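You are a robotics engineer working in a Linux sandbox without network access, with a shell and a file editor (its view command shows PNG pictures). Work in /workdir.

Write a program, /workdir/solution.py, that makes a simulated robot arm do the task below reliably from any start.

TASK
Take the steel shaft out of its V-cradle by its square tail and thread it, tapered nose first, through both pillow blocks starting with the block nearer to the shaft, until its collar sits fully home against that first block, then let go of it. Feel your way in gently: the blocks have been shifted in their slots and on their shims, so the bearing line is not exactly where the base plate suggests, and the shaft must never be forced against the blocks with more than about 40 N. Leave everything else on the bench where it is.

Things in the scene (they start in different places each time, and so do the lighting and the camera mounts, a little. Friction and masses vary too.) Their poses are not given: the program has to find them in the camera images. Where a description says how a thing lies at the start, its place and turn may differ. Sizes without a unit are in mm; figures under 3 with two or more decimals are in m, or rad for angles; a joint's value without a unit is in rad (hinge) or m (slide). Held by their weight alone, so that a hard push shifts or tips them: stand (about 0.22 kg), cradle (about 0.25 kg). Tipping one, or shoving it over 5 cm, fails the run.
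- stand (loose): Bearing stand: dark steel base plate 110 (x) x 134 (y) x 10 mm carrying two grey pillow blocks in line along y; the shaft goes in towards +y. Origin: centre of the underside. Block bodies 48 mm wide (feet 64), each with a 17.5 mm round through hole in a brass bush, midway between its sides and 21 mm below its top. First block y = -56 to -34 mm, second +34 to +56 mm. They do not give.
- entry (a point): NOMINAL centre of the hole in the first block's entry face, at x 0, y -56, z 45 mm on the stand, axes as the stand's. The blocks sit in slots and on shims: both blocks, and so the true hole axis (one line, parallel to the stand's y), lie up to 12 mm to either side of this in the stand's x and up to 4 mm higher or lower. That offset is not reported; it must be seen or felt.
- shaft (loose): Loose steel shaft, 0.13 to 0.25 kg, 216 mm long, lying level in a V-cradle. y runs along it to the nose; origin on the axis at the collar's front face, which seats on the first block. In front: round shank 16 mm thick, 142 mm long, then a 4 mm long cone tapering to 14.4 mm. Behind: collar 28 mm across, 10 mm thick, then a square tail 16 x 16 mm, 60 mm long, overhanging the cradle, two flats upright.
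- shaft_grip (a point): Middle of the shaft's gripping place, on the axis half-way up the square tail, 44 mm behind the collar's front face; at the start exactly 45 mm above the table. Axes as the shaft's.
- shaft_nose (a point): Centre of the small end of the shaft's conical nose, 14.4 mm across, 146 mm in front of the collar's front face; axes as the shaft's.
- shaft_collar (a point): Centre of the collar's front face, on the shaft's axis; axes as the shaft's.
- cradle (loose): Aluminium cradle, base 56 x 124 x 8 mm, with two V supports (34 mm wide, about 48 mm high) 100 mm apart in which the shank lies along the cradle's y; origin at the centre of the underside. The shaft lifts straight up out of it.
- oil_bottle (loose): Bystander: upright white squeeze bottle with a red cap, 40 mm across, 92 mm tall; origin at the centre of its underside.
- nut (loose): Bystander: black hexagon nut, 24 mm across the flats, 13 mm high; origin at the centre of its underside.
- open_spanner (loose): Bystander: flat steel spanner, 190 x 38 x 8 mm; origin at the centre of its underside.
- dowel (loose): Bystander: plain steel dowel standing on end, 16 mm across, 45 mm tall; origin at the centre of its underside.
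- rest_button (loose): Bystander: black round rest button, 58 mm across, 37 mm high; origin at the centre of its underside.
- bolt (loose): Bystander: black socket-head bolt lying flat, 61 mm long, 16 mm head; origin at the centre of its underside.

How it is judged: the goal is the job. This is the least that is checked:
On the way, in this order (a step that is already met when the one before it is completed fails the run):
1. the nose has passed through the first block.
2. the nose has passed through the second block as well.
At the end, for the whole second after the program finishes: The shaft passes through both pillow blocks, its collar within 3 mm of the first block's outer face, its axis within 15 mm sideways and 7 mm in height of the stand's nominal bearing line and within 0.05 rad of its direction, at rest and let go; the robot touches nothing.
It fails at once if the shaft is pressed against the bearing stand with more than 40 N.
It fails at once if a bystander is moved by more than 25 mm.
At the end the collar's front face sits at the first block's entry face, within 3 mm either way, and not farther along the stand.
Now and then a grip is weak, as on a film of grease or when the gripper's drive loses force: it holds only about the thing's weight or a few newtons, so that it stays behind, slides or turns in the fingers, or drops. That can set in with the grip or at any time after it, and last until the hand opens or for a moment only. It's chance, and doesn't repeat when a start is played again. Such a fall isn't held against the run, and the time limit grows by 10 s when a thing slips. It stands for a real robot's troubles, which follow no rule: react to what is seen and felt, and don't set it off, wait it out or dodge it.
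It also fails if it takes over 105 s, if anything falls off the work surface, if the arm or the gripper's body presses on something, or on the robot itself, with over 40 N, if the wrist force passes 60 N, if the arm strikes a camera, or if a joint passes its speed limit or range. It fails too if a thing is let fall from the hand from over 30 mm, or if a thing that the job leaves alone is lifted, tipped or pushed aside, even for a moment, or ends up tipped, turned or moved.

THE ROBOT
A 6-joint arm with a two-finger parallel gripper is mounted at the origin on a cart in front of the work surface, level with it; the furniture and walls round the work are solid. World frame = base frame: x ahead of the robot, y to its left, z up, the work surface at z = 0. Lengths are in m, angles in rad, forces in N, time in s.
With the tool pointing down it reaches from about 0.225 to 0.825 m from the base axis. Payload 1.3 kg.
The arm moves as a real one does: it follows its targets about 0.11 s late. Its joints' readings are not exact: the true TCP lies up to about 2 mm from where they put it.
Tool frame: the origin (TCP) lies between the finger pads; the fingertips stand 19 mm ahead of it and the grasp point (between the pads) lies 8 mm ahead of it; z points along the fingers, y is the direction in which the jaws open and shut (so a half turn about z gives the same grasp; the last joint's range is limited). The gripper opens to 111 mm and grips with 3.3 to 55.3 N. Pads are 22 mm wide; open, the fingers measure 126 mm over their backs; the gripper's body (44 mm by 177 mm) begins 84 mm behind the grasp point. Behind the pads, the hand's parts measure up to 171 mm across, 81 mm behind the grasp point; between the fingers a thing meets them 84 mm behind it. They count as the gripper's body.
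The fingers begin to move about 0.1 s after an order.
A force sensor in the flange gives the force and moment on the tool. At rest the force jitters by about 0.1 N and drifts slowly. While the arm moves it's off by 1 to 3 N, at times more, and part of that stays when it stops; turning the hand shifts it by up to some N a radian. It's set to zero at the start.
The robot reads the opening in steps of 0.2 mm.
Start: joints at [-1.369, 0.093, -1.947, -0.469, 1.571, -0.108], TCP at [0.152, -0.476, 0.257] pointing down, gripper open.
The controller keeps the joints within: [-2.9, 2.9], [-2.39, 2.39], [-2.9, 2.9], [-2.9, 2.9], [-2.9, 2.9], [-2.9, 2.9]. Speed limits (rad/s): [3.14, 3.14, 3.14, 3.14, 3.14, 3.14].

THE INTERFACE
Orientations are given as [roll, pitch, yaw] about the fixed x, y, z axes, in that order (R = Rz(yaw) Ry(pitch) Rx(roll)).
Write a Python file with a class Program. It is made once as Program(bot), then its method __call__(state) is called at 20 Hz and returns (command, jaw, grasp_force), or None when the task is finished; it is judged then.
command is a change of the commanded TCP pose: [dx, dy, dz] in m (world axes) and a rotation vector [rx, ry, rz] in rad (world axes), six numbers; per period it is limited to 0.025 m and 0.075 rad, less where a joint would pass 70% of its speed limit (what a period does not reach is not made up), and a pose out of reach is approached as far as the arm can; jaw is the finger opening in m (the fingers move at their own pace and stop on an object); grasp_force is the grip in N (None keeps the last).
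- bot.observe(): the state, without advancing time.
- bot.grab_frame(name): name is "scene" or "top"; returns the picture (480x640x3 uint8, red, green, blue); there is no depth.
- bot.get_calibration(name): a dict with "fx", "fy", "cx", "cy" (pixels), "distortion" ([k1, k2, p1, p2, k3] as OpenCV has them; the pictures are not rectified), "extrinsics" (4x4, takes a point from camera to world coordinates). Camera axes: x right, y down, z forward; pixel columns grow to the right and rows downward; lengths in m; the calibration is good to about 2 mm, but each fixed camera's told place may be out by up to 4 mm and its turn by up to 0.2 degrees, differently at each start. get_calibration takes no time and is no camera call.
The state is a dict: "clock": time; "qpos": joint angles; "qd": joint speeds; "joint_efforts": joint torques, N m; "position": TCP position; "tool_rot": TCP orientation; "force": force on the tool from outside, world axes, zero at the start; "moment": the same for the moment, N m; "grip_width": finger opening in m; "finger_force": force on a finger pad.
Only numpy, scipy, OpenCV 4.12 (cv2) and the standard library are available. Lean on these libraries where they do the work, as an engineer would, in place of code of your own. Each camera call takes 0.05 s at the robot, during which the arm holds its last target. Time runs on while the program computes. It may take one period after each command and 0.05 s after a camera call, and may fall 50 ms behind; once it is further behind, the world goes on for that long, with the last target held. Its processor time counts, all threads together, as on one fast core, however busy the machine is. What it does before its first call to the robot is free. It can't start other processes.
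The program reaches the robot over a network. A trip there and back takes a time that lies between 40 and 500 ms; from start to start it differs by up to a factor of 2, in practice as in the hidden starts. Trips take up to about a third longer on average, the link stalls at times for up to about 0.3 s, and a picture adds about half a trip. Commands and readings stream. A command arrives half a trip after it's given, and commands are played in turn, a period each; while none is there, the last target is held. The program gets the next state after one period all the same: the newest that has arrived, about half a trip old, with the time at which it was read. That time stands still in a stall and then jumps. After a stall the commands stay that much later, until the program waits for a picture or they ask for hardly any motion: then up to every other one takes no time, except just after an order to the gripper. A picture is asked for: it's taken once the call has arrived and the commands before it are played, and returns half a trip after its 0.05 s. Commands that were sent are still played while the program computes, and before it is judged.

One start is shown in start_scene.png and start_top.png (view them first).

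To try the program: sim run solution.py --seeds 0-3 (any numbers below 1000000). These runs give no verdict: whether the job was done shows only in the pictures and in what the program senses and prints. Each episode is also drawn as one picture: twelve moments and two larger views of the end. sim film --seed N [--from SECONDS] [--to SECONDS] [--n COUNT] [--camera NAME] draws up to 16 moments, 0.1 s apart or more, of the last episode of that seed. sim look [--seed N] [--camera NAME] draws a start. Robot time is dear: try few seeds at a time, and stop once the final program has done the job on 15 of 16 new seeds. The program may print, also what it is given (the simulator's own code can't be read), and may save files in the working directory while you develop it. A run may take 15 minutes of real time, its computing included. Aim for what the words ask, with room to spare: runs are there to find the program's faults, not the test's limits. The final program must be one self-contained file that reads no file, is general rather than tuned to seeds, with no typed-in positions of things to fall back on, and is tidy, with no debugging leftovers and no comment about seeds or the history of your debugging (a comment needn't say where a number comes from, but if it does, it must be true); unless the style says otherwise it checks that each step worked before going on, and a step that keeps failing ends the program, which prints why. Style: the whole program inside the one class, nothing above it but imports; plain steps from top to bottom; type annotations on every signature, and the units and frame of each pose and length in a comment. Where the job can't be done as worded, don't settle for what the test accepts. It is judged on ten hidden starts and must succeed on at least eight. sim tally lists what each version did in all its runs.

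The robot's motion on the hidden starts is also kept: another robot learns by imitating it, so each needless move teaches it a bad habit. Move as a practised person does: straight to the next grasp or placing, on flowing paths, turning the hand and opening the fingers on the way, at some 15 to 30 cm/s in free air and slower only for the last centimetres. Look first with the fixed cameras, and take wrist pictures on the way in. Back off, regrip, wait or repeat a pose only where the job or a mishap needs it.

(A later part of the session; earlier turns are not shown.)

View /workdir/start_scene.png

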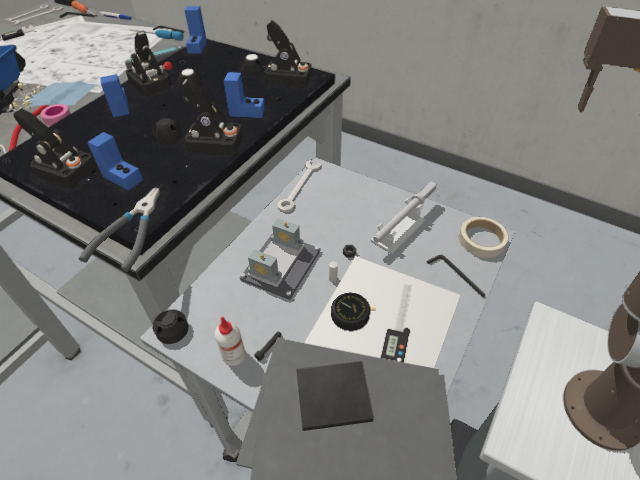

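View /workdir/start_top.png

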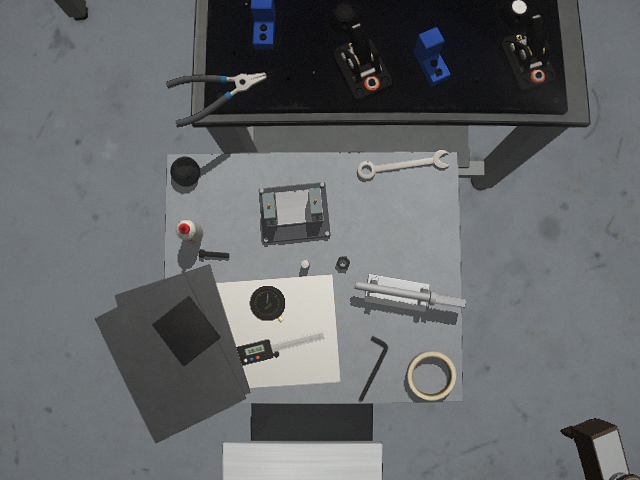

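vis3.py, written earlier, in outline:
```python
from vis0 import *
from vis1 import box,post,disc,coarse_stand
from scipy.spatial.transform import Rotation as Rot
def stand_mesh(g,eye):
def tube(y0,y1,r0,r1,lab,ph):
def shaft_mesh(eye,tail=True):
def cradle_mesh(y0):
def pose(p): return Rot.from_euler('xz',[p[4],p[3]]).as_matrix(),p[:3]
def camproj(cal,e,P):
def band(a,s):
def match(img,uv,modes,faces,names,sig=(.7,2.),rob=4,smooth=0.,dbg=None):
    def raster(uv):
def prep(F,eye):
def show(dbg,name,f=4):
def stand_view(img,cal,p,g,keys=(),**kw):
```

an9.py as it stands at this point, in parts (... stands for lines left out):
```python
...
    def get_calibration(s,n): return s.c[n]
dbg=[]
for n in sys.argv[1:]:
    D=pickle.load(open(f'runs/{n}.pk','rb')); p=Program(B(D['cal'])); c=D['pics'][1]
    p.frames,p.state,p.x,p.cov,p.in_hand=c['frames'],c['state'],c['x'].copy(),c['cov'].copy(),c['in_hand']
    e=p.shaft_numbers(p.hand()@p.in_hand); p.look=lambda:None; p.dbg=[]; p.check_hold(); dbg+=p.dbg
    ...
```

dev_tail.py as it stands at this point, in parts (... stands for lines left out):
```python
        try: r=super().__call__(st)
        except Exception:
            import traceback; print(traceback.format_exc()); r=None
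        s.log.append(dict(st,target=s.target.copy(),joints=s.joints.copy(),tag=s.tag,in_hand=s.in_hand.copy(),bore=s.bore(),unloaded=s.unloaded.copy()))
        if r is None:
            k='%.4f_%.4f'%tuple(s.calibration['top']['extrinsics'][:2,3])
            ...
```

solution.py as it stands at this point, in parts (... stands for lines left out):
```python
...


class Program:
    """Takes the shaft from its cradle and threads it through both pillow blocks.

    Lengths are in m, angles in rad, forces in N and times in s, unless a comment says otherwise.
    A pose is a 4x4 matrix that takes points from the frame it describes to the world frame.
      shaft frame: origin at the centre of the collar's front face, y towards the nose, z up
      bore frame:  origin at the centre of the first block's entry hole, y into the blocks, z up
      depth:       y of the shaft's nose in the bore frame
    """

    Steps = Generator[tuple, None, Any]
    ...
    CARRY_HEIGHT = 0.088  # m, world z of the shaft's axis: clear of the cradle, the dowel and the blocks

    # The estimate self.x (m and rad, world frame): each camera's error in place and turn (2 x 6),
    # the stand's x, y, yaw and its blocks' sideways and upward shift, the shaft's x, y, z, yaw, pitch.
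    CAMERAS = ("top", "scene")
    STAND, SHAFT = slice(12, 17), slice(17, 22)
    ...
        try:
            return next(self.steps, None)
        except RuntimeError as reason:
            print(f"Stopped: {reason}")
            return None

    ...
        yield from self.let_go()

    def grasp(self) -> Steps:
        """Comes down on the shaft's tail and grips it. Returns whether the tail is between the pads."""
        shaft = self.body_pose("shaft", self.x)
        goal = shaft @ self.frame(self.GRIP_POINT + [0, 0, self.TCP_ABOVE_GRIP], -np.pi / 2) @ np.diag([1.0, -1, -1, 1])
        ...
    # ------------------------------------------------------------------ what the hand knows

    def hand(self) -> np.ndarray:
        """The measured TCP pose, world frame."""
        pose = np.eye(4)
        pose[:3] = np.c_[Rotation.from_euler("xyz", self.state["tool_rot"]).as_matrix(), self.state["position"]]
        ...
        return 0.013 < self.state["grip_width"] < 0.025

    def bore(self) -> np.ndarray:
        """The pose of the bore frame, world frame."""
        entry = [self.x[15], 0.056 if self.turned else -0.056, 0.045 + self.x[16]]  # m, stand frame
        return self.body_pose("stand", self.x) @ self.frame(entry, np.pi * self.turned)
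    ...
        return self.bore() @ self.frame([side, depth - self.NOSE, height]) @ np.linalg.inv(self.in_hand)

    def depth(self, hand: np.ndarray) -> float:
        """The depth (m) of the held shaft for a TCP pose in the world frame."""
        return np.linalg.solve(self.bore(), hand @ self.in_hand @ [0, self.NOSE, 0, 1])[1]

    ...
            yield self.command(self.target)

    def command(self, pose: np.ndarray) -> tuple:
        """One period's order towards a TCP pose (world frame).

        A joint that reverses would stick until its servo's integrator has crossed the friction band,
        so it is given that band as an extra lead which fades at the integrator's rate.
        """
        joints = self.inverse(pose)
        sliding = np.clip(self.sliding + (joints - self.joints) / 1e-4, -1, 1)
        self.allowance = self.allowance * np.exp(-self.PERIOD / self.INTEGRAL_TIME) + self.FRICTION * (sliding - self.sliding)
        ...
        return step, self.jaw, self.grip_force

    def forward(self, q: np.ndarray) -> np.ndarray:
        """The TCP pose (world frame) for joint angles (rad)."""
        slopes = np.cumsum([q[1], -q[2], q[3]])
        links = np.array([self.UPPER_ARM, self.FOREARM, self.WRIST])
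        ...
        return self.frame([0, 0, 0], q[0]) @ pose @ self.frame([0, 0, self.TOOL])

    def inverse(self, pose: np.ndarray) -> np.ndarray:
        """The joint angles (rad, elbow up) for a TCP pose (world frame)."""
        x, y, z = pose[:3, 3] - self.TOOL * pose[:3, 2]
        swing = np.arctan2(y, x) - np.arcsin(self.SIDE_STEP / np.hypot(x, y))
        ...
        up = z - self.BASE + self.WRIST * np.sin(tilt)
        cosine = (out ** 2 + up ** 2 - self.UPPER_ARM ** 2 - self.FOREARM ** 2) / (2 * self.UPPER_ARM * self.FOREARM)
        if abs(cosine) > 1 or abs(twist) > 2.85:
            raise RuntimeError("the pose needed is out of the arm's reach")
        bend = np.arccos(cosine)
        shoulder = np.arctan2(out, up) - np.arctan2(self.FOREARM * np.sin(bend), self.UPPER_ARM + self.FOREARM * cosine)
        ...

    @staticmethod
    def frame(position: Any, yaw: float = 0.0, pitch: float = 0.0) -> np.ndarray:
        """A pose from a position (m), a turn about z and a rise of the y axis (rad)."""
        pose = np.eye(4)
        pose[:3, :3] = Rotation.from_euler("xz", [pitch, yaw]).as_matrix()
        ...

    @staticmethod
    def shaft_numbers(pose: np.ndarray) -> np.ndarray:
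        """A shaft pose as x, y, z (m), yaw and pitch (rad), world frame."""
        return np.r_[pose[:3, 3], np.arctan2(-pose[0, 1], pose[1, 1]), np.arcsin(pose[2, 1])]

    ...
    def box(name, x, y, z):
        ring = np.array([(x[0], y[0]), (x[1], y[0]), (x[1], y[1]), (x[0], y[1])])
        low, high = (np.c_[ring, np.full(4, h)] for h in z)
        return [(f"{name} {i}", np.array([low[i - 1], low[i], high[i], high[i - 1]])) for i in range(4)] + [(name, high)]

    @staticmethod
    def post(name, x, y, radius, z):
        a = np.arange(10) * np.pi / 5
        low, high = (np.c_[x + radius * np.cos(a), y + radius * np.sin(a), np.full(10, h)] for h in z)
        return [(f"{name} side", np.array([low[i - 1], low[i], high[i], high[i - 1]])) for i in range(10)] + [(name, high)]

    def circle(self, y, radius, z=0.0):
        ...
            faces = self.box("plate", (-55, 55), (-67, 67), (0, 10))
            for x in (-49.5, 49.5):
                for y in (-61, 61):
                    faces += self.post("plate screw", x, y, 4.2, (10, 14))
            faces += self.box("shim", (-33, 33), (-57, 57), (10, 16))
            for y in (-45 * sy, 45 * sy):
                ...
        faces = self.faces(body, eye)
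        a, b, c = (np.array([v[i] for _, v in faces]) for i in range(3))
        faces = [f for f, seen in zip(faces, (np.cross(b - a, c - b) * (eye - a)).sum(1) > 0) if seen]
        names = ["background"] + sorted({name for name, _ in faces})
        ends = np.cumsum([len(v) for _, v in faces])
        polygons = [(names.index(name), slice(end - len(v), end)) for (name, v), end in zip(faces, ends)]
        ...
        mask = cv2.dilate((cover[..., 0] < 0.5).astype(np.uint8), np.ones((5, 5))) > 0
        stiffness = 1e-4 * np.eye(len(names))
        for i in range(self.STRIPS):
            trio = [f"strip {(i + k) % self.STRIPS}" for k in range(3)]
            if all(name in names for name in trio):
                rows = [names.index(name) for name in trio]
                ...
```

```bash
cd /workdir; cat > solution.py <<'E'
from collections import deque
from collections.abc import Callable, Generator
from typing import Any

import cv2
import numpy as np
from scipy.interpolate import BSpline
from scipy.spatial.transform import Rotation


class Program:
    """Takes the shaft from its cradle and threads it through both pillow blocks.

    Lengths are in m, angles in rad, forces in N and times in s, unless a comment says otherwise.
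    A pose is a 4x4 matrix that takes points from the frame it describes to the world frame.
      shaft frame: origin at the centre of the collar's front face, y towards the nose, z up
      bore frame:  origin at the centre of the first block's entry hole, y into the blocks, z up
      depth:       y of the shaft's nose in the bore frame
    """

    Steps = Generator[tuple, None, Any]
    Faces = list[tuple[str, np.ndarray]]
    Polygons = list[tuple[int, slice]]

    PERIOD = 0.05

    # The arm: start joints (rad), link lengths (m), its servos' dry friction as a following error (rad).
    START_JOINTS = np.array([-1.3693, 0.0931, -1.9465, -0.4685, 1.5710, -0.1076])
    BASE, UPPER_ARM, FOREARM, WRIST, SIDE_STEP, TOOL = 0.20605, 0.41059, 0.33732, 0.15819, 0.0537, 0.20485
    FRICTION = np.array([0.0, 0.0068, 0.0053, 0.0023, 0.0, 0.0])
    INTEGRAL_TIME = 0.3

    # The shaft and the hand on it (m, shaft frame; N).
    NOSE = 0.146
    GRIP_POINT = np.array([0.0, -0.040, 0.0])
    TCP_POINT = GRIP_POINT + [0.0, 0.0, 0.008]
    JAW_OPEN = 0.040
    FIRM_GRIP, LIGHT_GRIP = 55.0, 6.0

    # Depths (m, bore frame): where the nose waits to be photographed, and the two blocks' entry faces.
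    HOVER = -0.024
    GATES = (0.0, 0.090)
    CARRY_HEIGHT = 0.088  # m, world z of the shaft's axis: clear of the cradle, the dowel and the blocks
    # Where to try the nose next when it has met a block's face (m, x and z of the bore frame).
    SEARCH = 0.001 * np.array([(1.7, 0), (-1.7, 0), (0, 1.7), (0, -1.7), (3.2, 0), (-3.2, 0)])

    # The estimate self.x (m and rad, world frame): each camera's error in place and turn (2 x 6);
    # the stand's x, y, yaw and its blocks' sideways and upward shift (stand frame);
    # the shaft's x, y, z, yaw, pitch and the sideways offset of its shadow on the bench (shaft frame).
    CAMERAS = ("top", "scene")
    STAND, SHAFT, SHADOW = slice(12, 17), slice(17, 22), 22
    COARSE, FINE = (1.3, 5.0), (0.8, 2.2)  # band-pass widths, pixels
    # How far a model fitted to each camera's picture may be off, pixels.
    FIT_ERROR = {"stand": (0.06, 0.06), "cradled": (0.3, 0.3), "held": (0.1, 0.8), "loose": (0.2, 0.3)}
    STRIPS = 16  # facets round a cylinder
    SMOOTH = 0.02
    ROB = 8
    dbg = None

    def __init__(self, bot: Any) -> None:
        self.bot = bot
        self.state: dict = {}
        self.wrenches: deque = deque(maxlen=20)  # latest force and moment readings (N, N m, world axes)
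        self.unloaded = np.zeros(6)  # the same with the hand empty
        self.jaw, self.grip_force = self.JAW_OPEN, self.FIRM_GRIP
        self.target = self.forward(self.START_JOINTS)  # TCP pose wanted, world frame
        self.sent = self.target.copy()  # TCP pose commanded, with the lead for friction, world frame
        self.joints: deque = deque([self.START_JOINTS], maxlen=8)  # latest joint angles wanted, rad
        self.sliding, self.lead, self.clock = np.zeros(6), np.zeros(6), 0.0
        self.picked_at = self.target.copy()  # TCP pose of the last grasp, world frame
        self.in_hand = np.eye(4)  # shaft pose in the tool frame
        self.turned = False  # whether the shaft enters at the +y end of the stand as fitted
        self.calibration = {name: bot.get_calibration(name) for name in self.CAMERAS}
        self.frames: dict[str, np.ndarray] = {}
        self.x = np.zeros(23)
        self.cov = np.diag(np.square(2 * ([0.0025] * 3 + [0.0018] * 3) + [0.05, 0.05, 0.04, 0.003, 0.003] + [0.05] * 6))
        self.steps = self.job()

    def __call__(self, state: dict) -> tuple | None:
        self.state = state
        self.wrenches.append(np.r_[state["force"], state["moment"]])
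        try:
            return next(self.steps, None)
        except RuntimeError as reason:
            print(f"Stopped: {reason}")
            return None

    # ------------------------------------------------------------------ the job

    def job(self) -> Steps:
        self.look()
        self.find_stand()
        self.find_cradled_shaft()
        for _ in range(5):
            held = yield from self.grasp()
            if held and not self.in_bore():
                held = (yield from self.carry()) and self.measure_hold()
            seated = held and (yield from self.thread())
            if not seated and self.gripping() and not self.in_bore():
                yield from self.set_down()
            yield from self.let_go(far=not seated)
            self.look()
            if seated and self.is_home():
                return
            print("The shaft is not home yet: finding it again.")
            if seated:
                yield from self.let_go(far=True)
                self.look()
            self.check_stand()
            self.find_loose_shaft()
        raise RuntimeError("the shaft could not be brought home in five grasps")

    def grasp(self) -> Steps:
        """Comes down on the shaft's tail and grips it. Returns whether the tail is between the pads."""
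        shaft = self.body_pose("shaft", self.x)
        goal = shaft @ self.frame(self.TCP_POINT, -np.pi / 2) @ np.diag([1.0, -1, -1, 1])
        goal[2, 3] = max(goal[2, 3], 0.0235)  # m, world z: keeps the fingertips off the bench
        self.jaw, self.grip_force = self.JAW_OPEN, self.FIRM_GRIP
        above = [goal[:3, 3] + [0, 0, z] for z in (0.08, 0.04)]
        if not (yield from self.glide(above, goal, stop=lambda: self.wrench(3)[2] > 10)):
            return False
        yield from self.rest(0.15)
        self.jaw, self.picked_at = 0.0, goal
        for _ in range(40):
            if self.state["grip_width"] > 0.03:
                self.unloaded = self.wrench(5)
            yield self.command(self.target)
            if self.state["finger_force"] > 1 and self.gripping():
                break
        yield from self.rest(0.1)
        # The pads centre the tail and square it up; its height and pitch stay as they were.
        seen = np.linalg.solve(self.hand(), shaft)
        along = seen[:3, 1] * [1, 0, 1] / np.hypot(seen[0, 1], seen[2, 1])
        self.in_hand[:3] = np.c_[[0, -1, 0], along, np.cross([0, -1, 0], along), seen[:3, 3] * [1, 0, 1]]
        return self.gripping()

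    def carry(self) -> Steps:
        """Lifts the shaft and brings its nose up to the first block. Returns whether it stayed in the hand."""
        goal = self.hand_at(self.HOVER)
        start, end = self.target[:3, 3], goal[:3, 3]  # m, world frame
        side, ahead, _ = self.bore()[:3, :3].T
        if abs((end - start) @ side) < 0.03 and end[2] - start[2] > 0.015:
            via = [np.r_[start[:2], end[2]]]
        else:
            lifted = start + [0, 0, max(self.CARRY_HEIGHT - (self.target @ self.in_hand)[2, 3], 0.025)]
            behind = np.r_[(end - 0.025 * ahead)[:2], lifted[2]]
            across = lifted + 0.7 * (behind - lifted - max((behind - lifted) @ ahead, 0) * ahead)
            via = [(start + lifted) / 2, lifted, across, behind, end - 0.01 * ahead]
        since = []

        def slipped() -> bool:
            if since or self.state["position"][2] > start[2] + 0.005:
                since.append(self.state["clock"])
            return not self.gripping() or (len(since) > 4 and not self.loaded())

        if not (yield from self.glide(via, goal, careful=0.025, turn=(0.25, 0.8), stop=slipped)):
            return False
        yield from self.rest(0.3)
        return not slipped()

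    def thread(self) -> Steps:
        """Feeds the shaft through both blocks, feeling for a hole that it misses. Returns whether the collar seated."""
        aim = np.zeros(3)  # m, bore frame: how far the holes have been felt to lie from where they were seen
        tilt = np.zeros(2)  # m, x and z of the bore frame: offset of the nose at the second block
        misses = [0, 0]
        while self.state["clock"] < 100:
            speed = 0.015 if misses[1] or self.in_bore() else 0.035
            reached = yield from self.push(aim, tilt, speed)
            if not self.gripping():
                return False
            if reached > self.NOSE - 0.006:
                return True
            gate = int(reached > 0.03)
            misses[gate] += 1
            print(f"The nose was stopped {1000 * reached:.0f} mm in: trying again.")
            if gate == 1 and misses[1] <= 4:
                tilt = self.SEARCH[(2, 0, 1, 3)[misses[1] - 1]]
                yield from self.glide([], self.hand_at(reached - 0.012, aim, tilt), speed=0.03)
                continue
            yield from self.glide([], self.hand_at(self.HOVER, aim), speed=0.05)
            yield from self.rest(0.5)
            if gate == 1 or misses[0] > len(self.SEARCH) + 1 or not self.loaded():
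                return False
            if misses[0] == 1:
                if not (self.measure_hold() and (yield from self.feel_height())):
                    return False
                aim = np.zeros(3)
            else:
                aim = np.insert(self.SEARCH[misses[0] - 2], 1, 0)
        raise RuntimeError("time ran out while feeling for the holes")

    def push(self, aim: np.ndarray, tilt: np.ndarray, top_speed: float) -> Steps:
        """Feeds the shaft along the bore until it is stopped, shifting aim (m, bore frame) away from side forces.

        Returns the depth reached (m).
        """
        axes = self.bore()[:3, :3]
        start, speed = self.target, 0.0
        first = depth = reached = self.depth(start)
        free = self.wrench(8)
        for tick in range(600):
            reached = self.depth(self.hand())
            if reached < -0.005:
                free = self.wrench(12)
            side, resistance = (self.wrench(5) - free)[:3] @ axes, -(self.wrench(3) - free)[:3] @ axes[:, 1]
            face = next((gate for gate in self.GATES if reached < gate + 0.003), self.NOSE)
            stopped = resistance > (1.6 if reached > face - 0.005 else 3.0)
            slipped = not self.gripping() or (reached < -0.003 and not self.loaded())
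            if stopped or slipped or depth > self.NOSE + 0.02:
                break
            if reached > 0.002:
                aim += np.clip(0.001 * (side - np.clip(side, -0.6, 0.6)), -0.002, 0.002) * [1, 0, 1] * self.PERIOD
            # The base joint coasts through its backlash on any but the gentlest braking, so speed changes slowly.
            creep = 0.005 if face == self.NOSE else 0.009
            limit = np.sqrt(creep ** 2 + 2 * 0.02 * max(face - 0.003 - depth, 0))
            limit = min(limit, 0.010 if face == 0 or -side[1] > 1.2 else top_speed)
            speed = min(limit, speed + 0.03 * self.PERIOD)
            depth += speed * self.PERIOD
            begun = self.frame((depth - first) * axes[:, 1]) @ start
            yield self.command(self.between(begun, self.hand_at(depth, aim, tilt), self.ease(tick / 12)))
        yield self.command(self.frame((min(depth, reached) - depth - 0.0005) * axes[:, 1]) @ self.target)
        return reached

    def feel_height(self) -> Steps:
        """Lays the nose on top of the first block to learn its height. Returns whether the block was felt."""
        side, depth, top = -0.013, 0.010, 0.029  # m, bore frame: nose beside the grease nipple, resting on the block
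        axes, free = self.bore()[:3, :3], self.wrench(8)

        def place(y: float, z: float) -> np.ndarray:
            return self.hand_at(y, np.array([side, 0, z]))

        over = [place(y, top + 0.014)[:3, 3] for y in (self.HOVER, depth)]
        yield from self.glide(over, place(depth, top + 0.010), speed=0.06, stop=lambda: (free - self.wrench(3))[:3] @ axes[:, 1] > 4)
        yield from self.rest(0.4)
        free, error = self.wrench(5), None
        for z in np.arange(top + 0.010, top - 0.010, -0.006 * self.PERIOD) if self.depth(self.target) > depth - 0.001 else []:
            yield self.command(place(depth, z))
            moment = (self.wrench(3) - free)[3:] @ axes[:, 0]
            if moment > 0.08:
                # The wrist and the pads give about 1 mm at the nose for every 0.13 N m.
                error = top - moment / 130 - np.linalg.solve(self.bore(), self.hand() @ self.in_hand @ [0, self.NOSE, 0, 1])[2]
                break
        self.felt = error
        away = [self.target[:3, 3] + [0, 0, 0.008] - back * axes[:, 1] for back in (0, depth - self.HOVER + 0.008)]
        if error is not None:
            # A small error is the cameras'; a larger one means that the shaft has turned in the fingers.
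            shift = np.clip(error, -0.001, 0.001)
            turn = self.frame(self.GRIP_POINT + [0, 0, shift], 0, (error - shift) / (self.NOSE - self.GRIP_POINT[1]))
            self.in_hand = self.in_hand @ turn @ self.frame(-self.GRIP_POINT)
        yield from self.glide(away, self.hand_at(self.HOVER), speed=0.08)
        yield from self.rest(0.4)
        return error is not None

    def set_down(self) -> Steps:
        """Lowers a shaft that has slipped until it lies on something: back where it was taken from, if that is near."""
        goal = self.target.copy()
        if np.linalg.norm((goal - self.picked_at)[:2, 3]) < 0.04:
            goal = self.picked_at.copy()
        else:
            goal[2, 3] = 0.0245  # m, world z of the TCP with the collar on the bench

        def landed() -> bool:
            if not self.loaded():
                self.grip_force = self.LIGHT_GRIP  # the nose is down: let the tail turn in the fingers
            return (self.wrench(3) - self.unloaded)[2] > 3.5

        yield from self.glide([np.r_[goal[:2, 3], self.target[2, 3]]], goal, speed=0.03, turn=(0.0, 0.4), stop=landed)

    def let_go(self, far: bool) -> Steps:
        """Opens the hand and takes it up and back: just off the tail, or far out of the cameras' way."""
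        if self.jaw < self.JAW_OPEN:
            yield from self.rest(0.2)
            self.jaw = self.JAW_OPEN
            for _ in range(40):
                yield self.command(self.target)
                if self.state["grip_width"] > 0.03:
                    break
            else:
                raise RuntimeError("the gripper does not open")
        up = self.target[:3, 3] + [0, 0, 0.06]  # m, world frame
        if far:
            yield from self.glide([up, up + [0, 0, 0.06]], self.forward(self.START_JOINTS), turn=(0.2, 0.9))
        else:
            yield from self.glide([up], self.frame([-0.02, 0, 0.08] - 0.09 * self.bore()[:3, 1]) @ self.target)

    # ------------------------------------------------------------------ what the hand knows

    def hand(self) -> np.ndarray:
        """The measured TCP pose, world frame."""
        pose = self.frame(self.state["position"])
        pose[:3, :3] = Rotation.from_euler("xyz", self.state["tool_rot"]).as_matrix()
        return pose

    def wrench(self, count: int) -> np.ndarray:
        """The median of the last readings of force (N) and moment (N m), world axes."""
        return np.median(list(self.wrenches)[-count:], axis=0)

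    def gripping(self) -> bool:
        """Whether the fingers stand as wide as the tail, across its flats or its corners."""
        return 0.013 < self.state["grip_width"] < 0.025

    def loaded(self) -> bool:
        """Whether the shaft overhangs the hand: the lightest one gives 0.09 N m, one resting on its nose gives none."""
        return (self.unloaded - self.wrench(7))[3:] @ (self.target @ self.in_hand)[:3, 0] > 0.035

    def in_bore(self) -> bool:
        """Whether the held shaft's nose is inside the first block or beyond."""
        x, y, z, _ = np.linalg.solve(self.bore(), self.target @ self.in_hand @ [0, self.NOSE, 0, 1])
        return y > 0.004 and np.hypot(x, z) < 0.012

    def bore(self) -> np.ndarray:
        """The pose of the bore frame, world frame."""
        entry = [self.x[15], 0.056 if self.turned else -0.056, 0.045 + self.x[16]]  # m, stand frame
        return self.body_pose("stand", self.x) @ self.frame(entry, np.pi * self.turned)

    def hand_at(self, depth: float, aim: Any = (0.0, 0.0, 0.0), tilt: Any = (0.0, 0.0)) -> np.ndarray:
        """The TCP pose (world frame) that holds the shaft at a depth (m) on the bore's line.

        The line is shifted by aim (m, bore frame) and swung about the entry to pass the second block tilt (m, x and z) aside.
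        """
        line = self.bore() @ self.frame(aim, -tilt[0] / self.GATES[1], tilt[1] / self.GATES[1])
        return line @ self.frame([0, depth - self.NOSE, 0]) @ np.linalg.inv(self.in_hand)

    def depth(self, hand: np.ndarray) -> float:
        """The depth (m) of the held shaft for a TCP pose in the world frame."""
        return np.linalg.solve(self.bore(), hand @ self.in_hand @ [0, self.NOSE, 0, 1])[1]

    # ------------------------------------------------------------------ moving

    def glide(self, via: list[np.ndarray], goal: np.ndarray, speed: float = 0.28, careful: float = 0.0,
              turn: tuple[float, float] = (0.0, 0.85), stop: Callable[[], bool] | None = None) -> Steps:
        """Moves the TCP to a pose (world frame) on a curve shaped by the via points (m, world frame).

        It goes slowly over the first careful metres and turns over the given share of the way.
        Returns False if stop() cut the move short.
        """
        start = self.target
        points = np.array([start[:3, 3], *(via or [(start + goal)[:3, 3] / 2]), goal[:3, 3]])
        curve = BSpline(np.r_[0, 0, np.linspace(0, 1, len(points) - 1), 1, 1], points, 2)(np.linspace(0, 1, 400))
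        arc = np.r_[0, np.cumsum(np.linalg.norm(np.diff(curve, axis=0), axis=1) + 1e-9)]
        angle = Rotation.from_matrix(goal[:3, :3] @ start[:3, :3].T).magnitude()
        speed = min(speed, 0.6 * arc[-1] * (turn[1] - turn[0]) / max(angle, 1e-3))
        rising = np.minimum(1.2 * arc, 0.06 ** 2 + 1.2 * np.maximum(arc - careful, 0))
        pace = np.sqrt(np.minimum(np.minimum(rising, 0.5 * (arc[-1] - arc)), speed ** 2))
        times = np.r_[0, np.cumsum(2 * np.diff(arc) / (pace[1:] + pace[:-1]))]
        shares = np.interp(self.PERIOD * np.arange(-4, times[-1] / self.PERIOD + 6), times, arc / arc[-1])

        def pose_at(share: float) -> np.ndarray:
            pose = self.between(start, goal, self.ease((share - turn[0]) / (turn[1] - turn[0])))
            pose[:3, 3] = [np.interp(share * arc[-1], arc, column) for column in curve.T]
            return pose

        done = step = 0.0
        for share in np.convolve(shares, np.full(6, 1 / 6), "valid"):
            if stop and stop():
                for braking in (0.6, 0.3, 0.1):
                    done += braking * step
                    yield self.command(pose_at(done))
                return False
            done, step = share, share - done
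            yield self.command(pose_at(done))
        return True

    def rest(self, duration: float) -> Steps:
        for _ in range(round(duration / self.PERIOD)):
            yield self.command(self.target)

    def command(self, pose: np.ndarray) -> tuple:
        """One period's order towards a TCP pose (world frame).

        A joint that has to reverse sticks until its servo's integrator has crossed the friction band.
        self.sliding follows where in that band (-1 to 1) each integrator stands, and the rest of the way
        is given at once, as a lead that fades at the integrator's rate.
        """
        joints, measured = self.inverse(pose), self.state["qpos"]
        error = np.clip(measured, np.min(self.joints, axis=0), np.max(self.joints, axis=0)) - measured
        elapsed, self.clock = self.state["clock"] - self.clock, self.state["clock"]
        drifted = np.clip(self.sliding + error * elapsed / (self.INTEGRAL_TIME * np.maximum(self.FRICTION, 1e-3)), -1, 1)
        wanted = (joints - self.joints[-1]) / 1e-4 + (error - np.clip(error, -2e-4, 2e-4)) / 4e-3
        self.sliding = np.clip(drifted + wanted, -1, 1)
        self.lead = self.lead * np.exp(-self.PERIOD / self.INTEGRAL_TIME) + self.FRICTION * (self.sliding - drifted)
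        sent = self.forward(joints + self.lead)
        step = np.r_[(sent - self.sent)[:3, 3], Rotation.from_matrix(sent[:3, :3] @ self.sent[:3, :3].T).as_rotvec()]
        self.target, self.sent = pose, sent
        self.joints.append(joints)
        return step, self.jaw, self.grip_force

    def forward(self, q: np.ndarray) -> np.ndarray:
        """The TCP pose (world frame) for joint angles (rad)."""
        slopes = np.cumsum([q[1], -q[2], q[3]])
        links = np.array([self.UPPER_ARM, self.FOREARM, self.WRIST])
        wrist = self.frame([links @ np.sin(slopes), self.SIDE_STEP, self.BASE + links @ np.cos(slopes)])
        wrist[:3, :3] = Rotation.from_euler("YXZ", [slopes[2] - np.pi / 2, q[4] - np.pi / 2, -q[5]]).as_matrix() * [1, -1, -1]
        return self.frame([0, 0, 0], q[0]) @ wrist @ self.frame([0, 0, self.TOOL])

    def inverse(self, pose: np.ndarray) -> np.ndarray:
        """The joint angles (rad, elbow up) for a TCP pose (world frame)."""
        x, y, z = pose[:3, 3] - self.TOOL * pose[:3, 2]
        swing = np.arctan2(y, x) - np.arcsin(self.SIDE_STEP / np.hypot(x, y))
        tilt, lean, twist = Rotation.from_matrix((self.frame([0, 0, 0], -swing) @ pose)[:3, :3] * [1, -1, -1]).as_euler("YXZ")
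        out = np.sqrt(x * x + y * y - self.SIDE_STEP ** 2) - self.WRIST * np.cos(tilt)
        up = z - self.BASE + self.WRIST * np.sin(tilt)
        cosine = (out ** 2 + up ** 2 - self.UPPER_ARM ** 2 - self.FOREARM ** 2) / (2 * self.UPPER_ARM * self.FOREARM)
        if abs(cosine) > 1 or abs(twist) > 2.85:
            raise RuntimeError("the pose needed is out of the arm's reach")
        bend = np.arccos(cosine)
        shoulder = np.arctan2(out, up) - np.arctan2(self.FOREARM * np.sin(bend), self.UPPER_ARM + self.FOREARM * cosine)
        return np.array([swing, shoulder, -bend, tilt + np.pi / 2 - shoulder - bend, lean + np.pi / 2, -twist])

    @staticmethod
    def frame(position: Any, yaw: float = 0.0, pitch: float = 0.0) -> np.ndarray:
        """A pose from a position (m), a turn about z and a rise of the y axis (rad)."""
        c, s, cp, sp = np.cos(yaw), np.sin(yaw), np.cos(pitch), np.sin(pitch)
        x, y, z = position
        return np.array([[c, -s * cp, s * sp, x], [s, c * cp, -c * sp, y], [0, sp, cp, z], [0, 0, 0, 1]])

    @staticmethod
    def between(start: np.ndarray, end: np.ndarray, share: float) -> np.ndarray:
        """The pose a share of the way from one pose to another (world frame)."""
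        pose = start + share * (end - start)
        turn = Rotation.from_matrix(end[:3, :3] @ start[:3, :3].T).as_rotvec()
        pose[:3, :3] = Rotation.from_rotvec(share * turn).as_matrix() @ start[:3, :3]
        return pose

    @staticmethod
    def ease(share: float) -> float:
        return (1 - np.cos(np.pi * np.clip(share, 0, 1))) / 2

    @staticmethod
    def numbers(pose: np.ndarray) -> np.ndarray:
        """A shaft pose as x, y, z (m), yaw and pitch (rad), world frame."""
        return np.r_[pose[:3, 3], np.arctan2(-pose[0, 1], pose[1, 1]), np.arcsin(pose[2, 1])]

    # ------------------------------------------------------------------ finding things

    def look(self) -> None:
        self.frames = {name: self.bot.grab_frame(name) for name in reversed(self.CAMERAS)}
        self.state = self.bot.observe()

    def find_stand(self) -> None:
        """Finds the dark plate with its bright shim from above, then fits the whole stand in both pictures."""
        image, points = self.overhead(0.012, 0.004)
        u, v = np.mgrid[-22:23, -22:23] * 4.0  # mm from the template's centre
        best = (-1.0,)
        for yaw in np.arange(-np.pi / 2, np.pi / 2, 0.06):
            x, y = abs(u * np.cos(yaw) + v * np.sin(yaw)), abs(v * np.cos(yaw) - u * np.sin(yaw))
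            template = np.where((x < 33) & (y < 57), np.where(y < 34, 1.4, 0.8), 0) - ((x < 55) & (y < 67))
            scores = cv2.matchTemplate(image, cv2.GaussianBlur(np.float32(template), (0, 0), 0.7), cv2.TM_CCOEFF_NORMED)
            _, score, _, (column, row) = cv2.minMaxLoc(scores)
            best = max(best, (score, *points[row + 22, column + 22, :2], yaw))
        self.choose("stand", self.STAND, [(*best[1:], shift, 0) for shift in np.linspace(-0.01, 0.01, 5)], ["top"], 5)
        if self.fit("stand", 8).min() < 0.45:
            raise RuntimeError("the bearing stand was not found in the pictures")

    def check_stand(self) -> None:
        """Follows the stand if it has been shoved."""
        x, cov = self.x.copy(), self.cov.copy()
        self.expect(slice(12, 15), x[12:15], [0.02, 0.02, 0.04])
        self.choose("stand", 14, x[14] + np.linspace(-0.2, 0.2, 11), ["top"], 8)
        if self.fit("stand", 10).min() < 0.35 or np.linalg.norm((self.x - x)[12:15] * [1, 1, 0.1]) < 0.001:
            self.x, self.cov = x, cov

    def find_cradled_shaft(self) -> None:
        """Finds the shaft, level and 45 mm up in its cradle, and with it the end of the stand that it goes in at."""
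        self.choose("cradled", self.SHAFT, self.shaft_candidates(0.045), self.CAMERAS, 3)
        self.expect(self.SHAFT, self.x[self.SHAFT], [0.05, 0.05, 1e-4, 0.03, 1e-3])
        if self.fit("cradled", 3).mean() < 0.35:
            raise RuntimeError("the shaft was not found in its cradle")
        self.turned = np.linalg.solve(self.body_pose("stand", self.x), np.r_[self.x[17:20], 1])[1] > 0

    def measure_hold(self) -> bool:
        """Photographs the shaft in the hand and corrects self.in_hand. Returns whether it is still held level."""
        self.look()
        hand = self.hand()
        pivot = hand @ self.in_hand @ self.frame(self.GRIP_POINT)
        drooped = [self.numbers(pivot @ self.frame([0, 0, 0], 0, -droop) @ self.frame(-self.GRIP_POINT)) for droop in np.arange(0, 0.3, 0.04)]
        self.expect(self.SHAFT, drooped[0], [0.003, 0.0015, 1e-4, 0.01, 1e-3])
        self.find_shadow("held")
        fits = self.fit("held", 4)
        self.in_hand = np.linalg.solve(hand, self.body_pose("held", self.x))
        self.fits = fits
        return fits[0] > 0.3

    def is_home(self) -> bool:
        """Whether the pictures show the collar against the first block."""
        home = self.bore()
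        self.choose("loose", self.SHAFT, [self.numbers(home @ self.frame([0, -gap, 0])) for gap in np.arange(0, 0.03, 0.002)], self.CAMERAS, 0)
        self.gap = -np.linalg.solve(home, np.r_[self.x[17:20], 1])[1]
        return self.gap < 0.003

    def find_loose_shaft(self) -> None:
        raise RuntimeError("todo")

    def find_shadow(self, body: str) -> None:
        """Places the shaft's shadow, which could otherwise pass for part of the shaft."""
        self.choose(body, self.SHADOW, np.arange(-0.021, 0.03, 0.002), ["top"], 3)
        self.expect(slice(self.SHADOW, None), self.x[self.SHADOW], [0.002])

    def overhead(self, height: float, grid: float) -> tuple[np.ndarray, np.ndarray]:
        """The top picture as a grey map of a level plane (m, world z) within reach, and its points (m, world frame)."""
        x, y = np.meshgrid(np.arange(0.15, 0.9, grid), np.arange(-0.55, 0.45, grid), indexing="ij")
        points = np.dstack([x, y, np.full_like(x, height)])
        grey = cv2.GaussianBlur(cv2.cvtColor(self.frames["top"], cv2.COLOR_RGB2GRAY), (0, 0), 250 * grid)
        return cv2.remap(np.float32(grey), np.float32(self.project("top", points, self.x)), None, cv2.INTER_LINEAR), points

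    def shaft_candidates(self, height: float) -> list[np.ndarray]:
        """The three level poses at a height (m, world z) whose outline best follows the top picture's edges, as numbers()."""
        grid, margin, middle = 0.0025, 45, 38  # m; map cells; mm, shaft frame
        image, points = self.overhead(height, grid)
        dx, dy = (cv2.Sobel(image, -1, *order, scale=1 / 8) / (0.04 * (image + 20)) for order in ((0, 1), (1, 0)))
        dark = np.clip(100 - image, 0, 40).astype(np.int16)
        # What the picture should show where: kind, x, y (mm, shaft frame).
        shank, tail = np.arange(6, 142, 12), np.arange(-64, -12, 10)
        marks = [("side", x, y) for x in (-8, 8) for y in (*shank, *tail)] + 3 * [("side", -14, -5), ("side", 14, -5)]
        marks += [("end", x, y) for x in (-4, 0, 4) for y in (-70, -10, 0, 146)]
        marks += [("end", x, y) for x in (-11, 11) for y in (-10, 0)]
        marks += [("smooth", x, y) for x in (-3, 3) for y in shank[1:]] + 2 * [("flat", 0, y) for y in tail[1:]]
        offsets = (np.array([mark[1:] for mark in marks]) - [0, middle]) / 1000 / grid
        h, w = np.array(image.shape) - 2 * margin
        found = []
        for yaw in np.arange(0, np.pi, 0.045):
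            c, s = np.cos(yaw), np.sin(yaw)
            across, along = (np.int16(cv2.convertScaleAbs(cv2.addWeighted(dx, a, dy, b, 0), alpha=40)) for a, b in ((c, s), (-s, c)))
            side, smooth = np.clip(across - along, -40, 40), -np.minimum(along, 40) - dark
            maps = {"side": side, "end": -side, "smooth": smooth, "flat": smooth - np.minimum(across, 40)}
            for sign in (1, -1):
                score = np.zeros((h, w), np.int16)
                for (kind, _, _), (i, j) in zip(marks, np.round(sign * offsets @ [[c, s], [-s, c]]).astype(int) + margin):
                    score += maps[kind][i:i + h, j:j + w]
                _, peak, _, (column, row) = cv2.minMaxLoc(score)
                origin = points[row + margin, column + margin] - sign * middle / 1000 * np.array([-s, c, 0])
                found.append((peak, np.r_[origin, yaw if sign > 0 else yaw - np.pi, 0]))
        kept: list[np.ndarray] = []
        for _, pose in sorted(found, key=lambda entry: -entry[0]):
            if len(kept) < 3 and all(np.linalg.norm((pose - other) * [1, 1, 1, 0.08, 0]) > 0.012 for other in kept):
                kept.append(pose)
        return kept

    # ------------------------------------------------------------------ fitting models to the pictures

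    def expect(self, part: slice, values: Any, spread: list[float]) -> None:
        """Starts a part of the estimate afresh from values and standard deviations (m and rad)."""
        self.x[part] = values
        self.cov[part, :] = self.cov[:, part] = 0
        self.cov[part, part] = np.diag(np.square(spread))

    def choose(self, body: str, part: slice | int, options: Any, cameras: Any, reach: int) -> float:
        """Sets a part of the estimate to the option that explains the pictures best, and returns its score."""
        scores = []
        for self.x[part] in options:
            scores.append(np.mean([self.slide(body, camera, reach)[0] for camera in cameras]))
        self.x[part] = options[np.argmax(scores)]
        self.scores = np.array(scores)
        return max(scores)

    def fit(self, body: str, reach: int) -> np.ndarray:
        """Updates the estimate from a body that lies within reach (pixels) of it in both pictures.

        Returns the share of each picture's detail that the model explains.
        """
        prior, known = self.x.copy(), np.linalg.inv(self.cov)
        shifts = np.concatenate([self.slide(body, camera, reach)[1] for camera in self.CAMERAS])
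        rows = np.vstack([self.sensitivity(self.model(body, camera)[2]).mean(1).T for camera in self.CAMERAS])
        noise = np.diag(np.repeat(5 * np.array(self.FIT_ERROR[body]), 2) ** 2)
        self.x = prior + self.cov @ rows.T @ np.linalg.solve(rows @ self.cov @ rows.T + noise, shifts)
        for sigmas in ([self.COARSE] * 2 if body != "held" else []) + [self.FINE] * 3:
            if self.dbg is not None: self.dbg = []
            information, pull, fits = map(np.array, zip(*(self.compare(body, camera, sigmas) for camera in self.CAMERAS)))
            self.cov = np.linalg.inv(known + information.sum(0))
            self.x = self.x + self.cov @ (pull.sum(0) + known @ (prior - self.x))
        return fits

    def slide(self, body: str, camera: str, reach: int) -> tuple[float, np.ndarray]:
        """The best share of detail explained on sliding the model by up to reach pixels, and that shift (pixels)."""
        sigmas = (1.0, 3.0)
        names, polygons, pixels = self.model(body, camera)
        corner, size, mask, basis, stiffness = self.render(names, polygons, pixels(self.x), sigmas)
        image = self.patch(camera, corner - reach, size + 2 * reach, sigmas)
        windows = np.lib.stride_tricks.sliding_window_view(image, (2 * reach + 1,) * 2, (0, 1))[mask].reshape(len(basis), -1)
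        sums = basis.T @ windows
        explained = (sums * np.linalg.solve(basis.T @ basis + stiffness, sums)).sum(0).reshape(2, -1).sum(0)
        score = explained / (np.einsum("ij,ij->j", windows, windows).reshape(2, -1).sum(0) + 4 * len(basis))
        row, column = divmod(score.argmax(), 2 * reach + 1)
        return score.max(), np.array([column, row]) - reach

    def compare(self, body: str, camera: str, sigmas: tuple[float, float]) -> tuple[np.ndarray, np.ndarray, float]:
        """One picture's normal equations for self.x, and the share of its detail explained.

        The faces' colours are solved for, and places that do not match (shadows, clutter) count for less.
        """
        names, polygons, pixels = self.model(body, camera)
        uv = pixels(self.x)
        corner, size, mask, basis, stiffness = self.render(names, polygons, uv, sigmas)
        full = self.patch(camera, corner, size, sigmas)
        image, basis = full[mask], basis.astype(float)
        weight, energy = np.ones(len(basis)), np.zeros(mask.shape, np.float32)
        for _ in range(3):
            to_colours = np.linalg.solve(basis.T * weight @ basis + stiffness, basis.T * weight)
            colours = to_colours @ image
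            residual = image - basis @ colours
            energy[mask] = (residual ** 2).sum(1)
            weight = 1 / (1 + cv2.GaussianBlur(energy, (0, 0), 1.5)[mask] / self.ROB ** 2)
        # The estimate can move the model in the picture in only a few ways; redraw it nudged along each.
        motion = self.sensitivity(pixels).reshape(len(self.x), -1) / np.sqrt(len(uv))
        typical = np.full(len(self.x), 0.01)
        typical[[14, 20, 21]] = 0.2
        _, strength, modes = np.linalg.svd(motion * typical[:, None], full_matrices=False)
        modes = modes[strength > 0.015 * strength[0]]
        slopes = np.zeros((*mask.shape, 2, len(modes)), np.float32)
        for k, mode in enumerate(modes):
            nudge = 0.3 * np.sqrt(len(uv)) * mode.reshape(-1, 2)
            ahead, behind = (self.paint(polygons, uv - corner + sign * nudge, size) for sign in (1, -1))
            rows, columns = np.nonzero(ahead != behind)
            change = colours[ahead[rows, columns]] - colours[behind[rows, columns]]
            np.add.at(slopes[..., k], (rows // 4, columns // 4), np.float32(change / (16 * 0.6)))
        slopes = self.band(slopes.reshape(*mask.shape, -1), sigmas, 0.25)[mask]
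        slopes = (slopes - basis @ (to_colours @ slopes)).reshape(-1, len(modes))
        weighted = slopes.T * np.repeat(weight, 2) / 100
        normal = weighted @ slopes + 1e-3 * np.eye(len(modes))
        noise = np.linalg.inv(normal) + self.FIT_ERROR[body][self.CAMERAS.index(camera)] ** 2 * np.eye(len(modes))
        gain = motion @ modes.T @ np.linalg.inv(noise)
        shift = np.linalg.solve(normal, weighted @ residual.ravel())
        if self.dbg is not None:
            R = np.zeros(mask.shape); R[mask] = residual[:, 0]; M = np.zeros(mask.shape); M[mask] = (basis @ colours)[:, 0]
            self.dbg.append(np.hstack([cv2.getRectSubPix(self.frames[camera], tuple(size), tuple(corner + (size - 1) / 2))[..., 1], 128 + 4 * full[..., 0], 128 + 4 * M, 128 + 4 * R]))
        return gain @ modes @ motion.T, gain @ shift, 1 - (residual ** 2).sum() / (image ** 2).sum()

    def render(self, names: list[str], polygons: Polygons, uv: np.ndarray, sigmas: tuple[float, float]) -> tuple:
        """Draws a model: its window's corner and size (pixels), the mask of pixels on or beside it,
        each colour's band-passed share of these, and a penalty on uneven shading round a cylinder."""
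        corner = np.floor(uv.min(0)).astype(int) - 5
        w, h = size = np.ceil(uv.max(0)).astype(int) + 6 - corner
        slots = ((np.arange(4 * h) // 4)[:, None] * w + np.arange(4 * w) // 4) * len(names) + self.paint(polygons, uv - corner, size)
        cover = np.float32(np.bincount(slots.ravel(), minlength=h * w * len(names))).reshape(h, w, -1) / 16
        mask = cv2.dilate(np.uint8(cover[..., 0] < 0.5), np.ones((5, 5))) > 0
        stiffness = 1e-4 * np.eye(len(names))
        for i in range(self.STRIPS):
            trio = [f"strip {(i + k) % self.STRIPS}" for k in range(3)]
            if all(name in names for name in trio):
                rows = [names.index(name) for name in trio]
                stiffness[np.ix_(rows, rows)] += self.SMOOTH * np.outer([1, -2, 1], [1, -2, 1])
        return corner, size, mask, self.band(cover, sigmas, 0.25)[mask], stiffness

    @staticmethod
    def paint(polygons: Polygons, uv: np.ndarray, size: np.ndarray) -> np.ndarray:
        """The colour numbers of a window, at 4 x 4 samples per pixel."""
        corners = np.round(((uv + 0.5) * 12 - 0.5) * 4).astype(np.int32)
        labels = np.zeros((size[1] * 12, size[0] * 12), np.uint8)
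        for label, rows in polygons:
            cv2.fillConvexPoly(labels, corners[rows], label, cv2.LINE_8, 2)
        return labels[1::3, 1::3]

    def patch(self, camera: str, corner: np.ndarray, size: np.ndarray, sigmas: tuple[float, float]) -> np.ndarray:
        """A window (pixels) of a picture as band-passed brightness and brassiness."""
        rgb = cv2.getRectSubPix(self.frames[camera], tuple(size), tuple(corner + (size - 1) / 2), patchType=cv2.CV_32F)
        return self.band(rgb @ np.float32([[1 / 3, 0.8], [1 / 3, 0], [1 / 3, -0.8]]), sigmas)

    @staticmethod
    def band(image: np.ndarray, sigmas: tuple[float, float], blur: float = 0.0) -> np.ndarray:
        return cv2.GaussianBlur(image, (0, 0), np.hypot(sigmas[0], blur)) - cv2.GaussianBlur(image, (0, 0), sigmas[1])

    def sensitivity(self, pixels: Callable[[np.ndarray], np.ndarray]) -> np.ndarray:
        """How a model's corners move (pixels) with each number of the estimate."""
        uv = pixels(self.x)
        return np.array([(pixels(self.x + step) - uv) / 1e-6 for step in 1e-6 * np.eye(len(self.x))])

    def project(self, camera: str, points: np.ndarray, x: np.ndarray) -> np.ndarray:
        """The pixels of points (m, world frame) under the estimate x."""
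        cal, error = self.calibration[camera], x[6 * self.CAMERAS.index(camera):][:6]
        local = (points - cal["extrinsics"][:3, 3] - error[:3]) @ (cal["extrinsics"][:3, :3] @ cv2.Rodrigues(error[3:])[0])
        ray = local[..., :2] / local[..., 2:]
        k1, k2, _, _, k3 = cal["distortion"]
        r2 = (ray ** 2).sum(-1, keepdims=True)
        return ray * (1 + r2 * (k1 + r2 * (k2 + r2 * k3))) * [cal["fx"], cal["fy"]] + [cal["cx"], cal["cy"]]

    # ------------------------------------------------------------------ the models

    def body_pose(self, body: str, x: np.ndarray) -> np.ndarray:
        """The pose (world frame) of the stand, or else of the shaft, under the estimate x."""
        return self.frame([x[12], x[13], 0], x[14]) if body == "stand" else self.frame(x[17:20], x[20], x[21])

    def model(self, body: str, camera: str) -> tuple[list[str], Polygons, Callable[[np.ndarray], np.ndarray]]:
        """What a camera sees of a body: its colours' names, its polygons from back to front,
        and a function from an estimate to their corners (pixels)."""
        eye = 1000 * np.linalg.solve(self.body_pose(body, self.x), self.calibration[camera]["extrinsics"][:, 3])[:3]
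        faces = self.stand_faces(eye) if body == "stand" else self.shaft_faces(body, camera, eye)
        a, b, c = (np.array([corners[i] for _, corners in faces]) for i in range(3))
        faces = [face for face, seen in zip(faces, (np.cross(b - a, c - b) * (eye - a)).sum(1) > 0) if seen]
        names = ["background"] + sorted({name for name, _ in faces})
        ends = np.cumsum([len(corners) for _, corners in faces])
        polygons = [(names.index(name), slice(end - len(corners), end)) for (name, corners), end in zip(faces, ends)]
        vertices = np.vstack([corners for _, corners in faces]) / 1000  # m, body frame
        owners = np.repeat([name.split()[0] for name, _ in faces], np.diff(ends, prepend=0))
        shifted, shadow = (owners != "plate") & (body == "stand"), owners == "shadow"
        raised = shifted & (vertices[:, 2] > 0.02)

        def pixels(x: np.ndarray) -> np.ndarray:
            pose = self.body_pose(body, x)
            points = (vertices + np.outer(shifted * x[15] + shadow * x[self.SHADOW], [1, 0, 0])) @ pose[:3, :3].T + pose[:3, 3]
            points[:, 2] = np.where(shadow, 0, points[:, 2] + raised * x[16])
            return self.project(camera, points, x)

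        return names, polygons, pixels

    def stand_faces(self, eye: np.ndarray) -> Faces:
        """The stand's faces (mm, stand frame, blocks unshifted), from back to front as seen from eye."""
        near_x, near_y = np.where(eye[:2] > 0, 1, -1)
        faces = self.box("plate", (-55, 55), (-67, 67), (0, 10))
        for x, y in ((-49.5, -61), (-49.5, 61), (49.5, -61), (49.5, 61)):
            faces += self.post("plate screw", x, y, 4.2, (10, 14))
        faces += self.box("shim", (-33, 33), (-57, 57), (10, 16))
        for y in (-45 * near_y, 45 * near_y):
            faces += self.box("block", (-32, 32), (y - 11, y + 11), (16, 29.5))
            faces += self.post("bolt", -28.5 * near_x, y, 4, (29.5, 32))
            faces += self.box("block", (-24, 24), (y - 11, y + 11), (29.5, 66))
            faces += self.post("bolt", 28.5 * near_x, y, 4, (29.5, 32))
            for side in (-1, 1):
                faces += [(name, self.circle(y + 11 * side, radius, 45)[::side]) for name, radius in (("bush", 13.25), ("bore", 8.75))]
            faces += self.post("nipple", 0, y, 3, (66, 72.8))
        return faces

    def shaft_faces(self, body: str, camera: str, eye: np.ndarray) -> Faces:
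        """The faces (mm, shaft frame) of the shaft "cradled", "held" or "loose", from back to front as seen from eye."""
        faces = []
        if body == "cradled":
            faces += self.box("base", (-28, 28), (-1, 123), (-45, -37))
            faces += self.box("vee", (-17, 17), (5, 17), (-37, -2)) + self.box("vee", (-17, 17), (105, 117), (-37, -2))
        elif body == "held" and camera == "top":
            faces += self.box("shadow", (-8, 8), (-10, 146), (-1, 0))[-1:]
        parts = [self.tube((-10, 0), (14, 14)), self.tube((0, 142), (8, 8)), self.tube((142, 146), (8, 7.2))]
        if body != "held":
            parts.insert(0, self.box("tail", (-8, 8), (-70, -10), (-8, 8)))
        return faces + sum(parts if eye[1] > 0 else parts[::-1], [])

    @staticmethod
    def box(name: str, x: tuple, y: tuple, z: tuple) -> Faces:
        """The sides and top of a box over the given ranges (mm, body frame)."""
        ring = [(x[0], y[0]), (x[1], y[0]), (x[1], y[1]), (x[0], y[1])]
        low, high = (np.array([(*corner, level) for corner in ring], float) for level in z)
        return [(f"{name} {i}", np.array([low[i - 1], low[i], high[i], high[i - 1]])) for i in range(4)] + [(name, high)]

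    @staticmethod
    def post(name: str, x: float, y: float, radius: float, z: tuple) -> Faces:
        """The side and top of an upright cylinder (mm, body frame)."""
        angles = np.arange(10) * np.pi / 5
        low, high = (np.c_[x + radius * np.cos(angles), y + radius * np.sin(angles), np.full(10, level)] for level in z)
        return [(f"{name} side", np.array([low[i - 1], low[i], high[i], high[i - 1]])) for i in range(10)] + [(name, high)]

    def tube(self, y: tuple, radius: tuple) -> Faces:
        """A cylinder or cone along y (mm, shaft frame), with a colour for each facet."""
        rear, front = self.circle(y[0], radius[0]), self.circle(y[1], radius[1])
        sides = [(f"strip {i}", np.array([rear[i - 1], rear[i], front[i], front[i - 1]])) for i in range(self.STRIPS)]
        return sides + [("front", front), ("rear", rear[::-1])]

    def circle(self, y: float, radius: float, z: float = 0.0) -> np.ndarray:
        """A polygon facing +y with the area of the circle (mm, body frame)."""
        angles = np.arange(self.STRIPS) * 2 * np.pi / self.STRIPS
        radius *= 1 + (np.pi / self.STRIPS) ** 2 / 3
        return np.c_[radius * np.cos(angles), np.full(self.STRIPS, y), z - radius * np.sin(angles)]
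E
sed -i 's/joints=s.joints.copy()/joints=s.joints[-1].copy(),lead=s.lead.copy()/' dev_tail.py
cat > an9.py <<'E'
import pickle,sys,time
from solution import *
from vis3 import show
np.set_printoptions(precision=2,suppress=True,linewidth=220)
class B:
    def __init__(s,c): s.c=c
    def get_calibration(s,n): return s.c[n]
dbg=[]
for n in sys.argv[1:]:
    D=pickle.load(open(f'runs/{n}.pk','rb')); p=Program(B(D['cal'])); p.frames=D['pics'][0]['frames']; t=time.process_time(); p.find_stand(); p.find_cradled_shaft(); print(p.x[12:]*1000,time.process_time()-t)
    c=D['pics'][1]; p.frames,p.state,p.in_hand=c['frames'],c['state'],c['in_hand']
    e=p.numbers(p.hand()@p.in_hand); p.look=lambda:None; p.dbg=[]; t=time.process_time(); p.measure_hold(); dbg+=p.dbg[:1]
    print(n,(p.x[17:22]-e)*1000,p.x[22]*1000,p.fits,p.scores,time.process_time()-t)
    p.frames=D['pics'][-1]['frames']; p.is_home(); print(p.gap,p.scores)
show(dbg,'m.png',5)
E
export OMP_NUM_THREADS=1 OPENBLAS_NUM_THREADS=1; python3 an9.py c0 c1
```

View /workdir/m.png

```text
[ 649.27   97.07 -197.92    7.58    3.1   460.27 -232.19   45.   -172.57    0.03    0.  ] 1.2127739100000001
c0 [ 0.83  0.38  0.   -0.02  0.01] 2.718901736516958 [0.87 0.6 ] [0.86 0.86 0.86 0.86 0.87 0.87 0.87 0.87 0.87 0.87 0.89 0.89 0.89 0.88 0.87 0.87 0.87 0.87 0.87 0.87 0.86 0.86 0.86 0.86 0.86 0.86] 0.20473710900000008
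0.01799999999999998 [0.19 0.18 0.17 0.16 0.16 0.17 0.17 0.18 0.19 0.19 0.19 0.19 0.18 0.17 0.17]
[ 655.42   96.03  179.11   -4.99    0.18  432.86 -273.19   45.     74.77    0.      0.  ] 1.0497431699999997
c1 [2.22 0.89 0.   9.36 0.02] 2.063706974098788 [0.61 0.35] [0.48 0.48 0.49 0.48 0.48 0.57 0.58 0.59 0.59 0.6  0.6  0.59 0.59 0.61 0.64 0.63 0.63 0.62 0.62 0.61 0.6  0.59 0.58 0.57 0.56 0.55] 0.1959858510000001
0.009999999999999997 [0.26 0.27 0.27 0.26 0.27 0.28 0.28 0.26 0.23 0.2  0.18 0.17 0.16 0.16 0.16]
```

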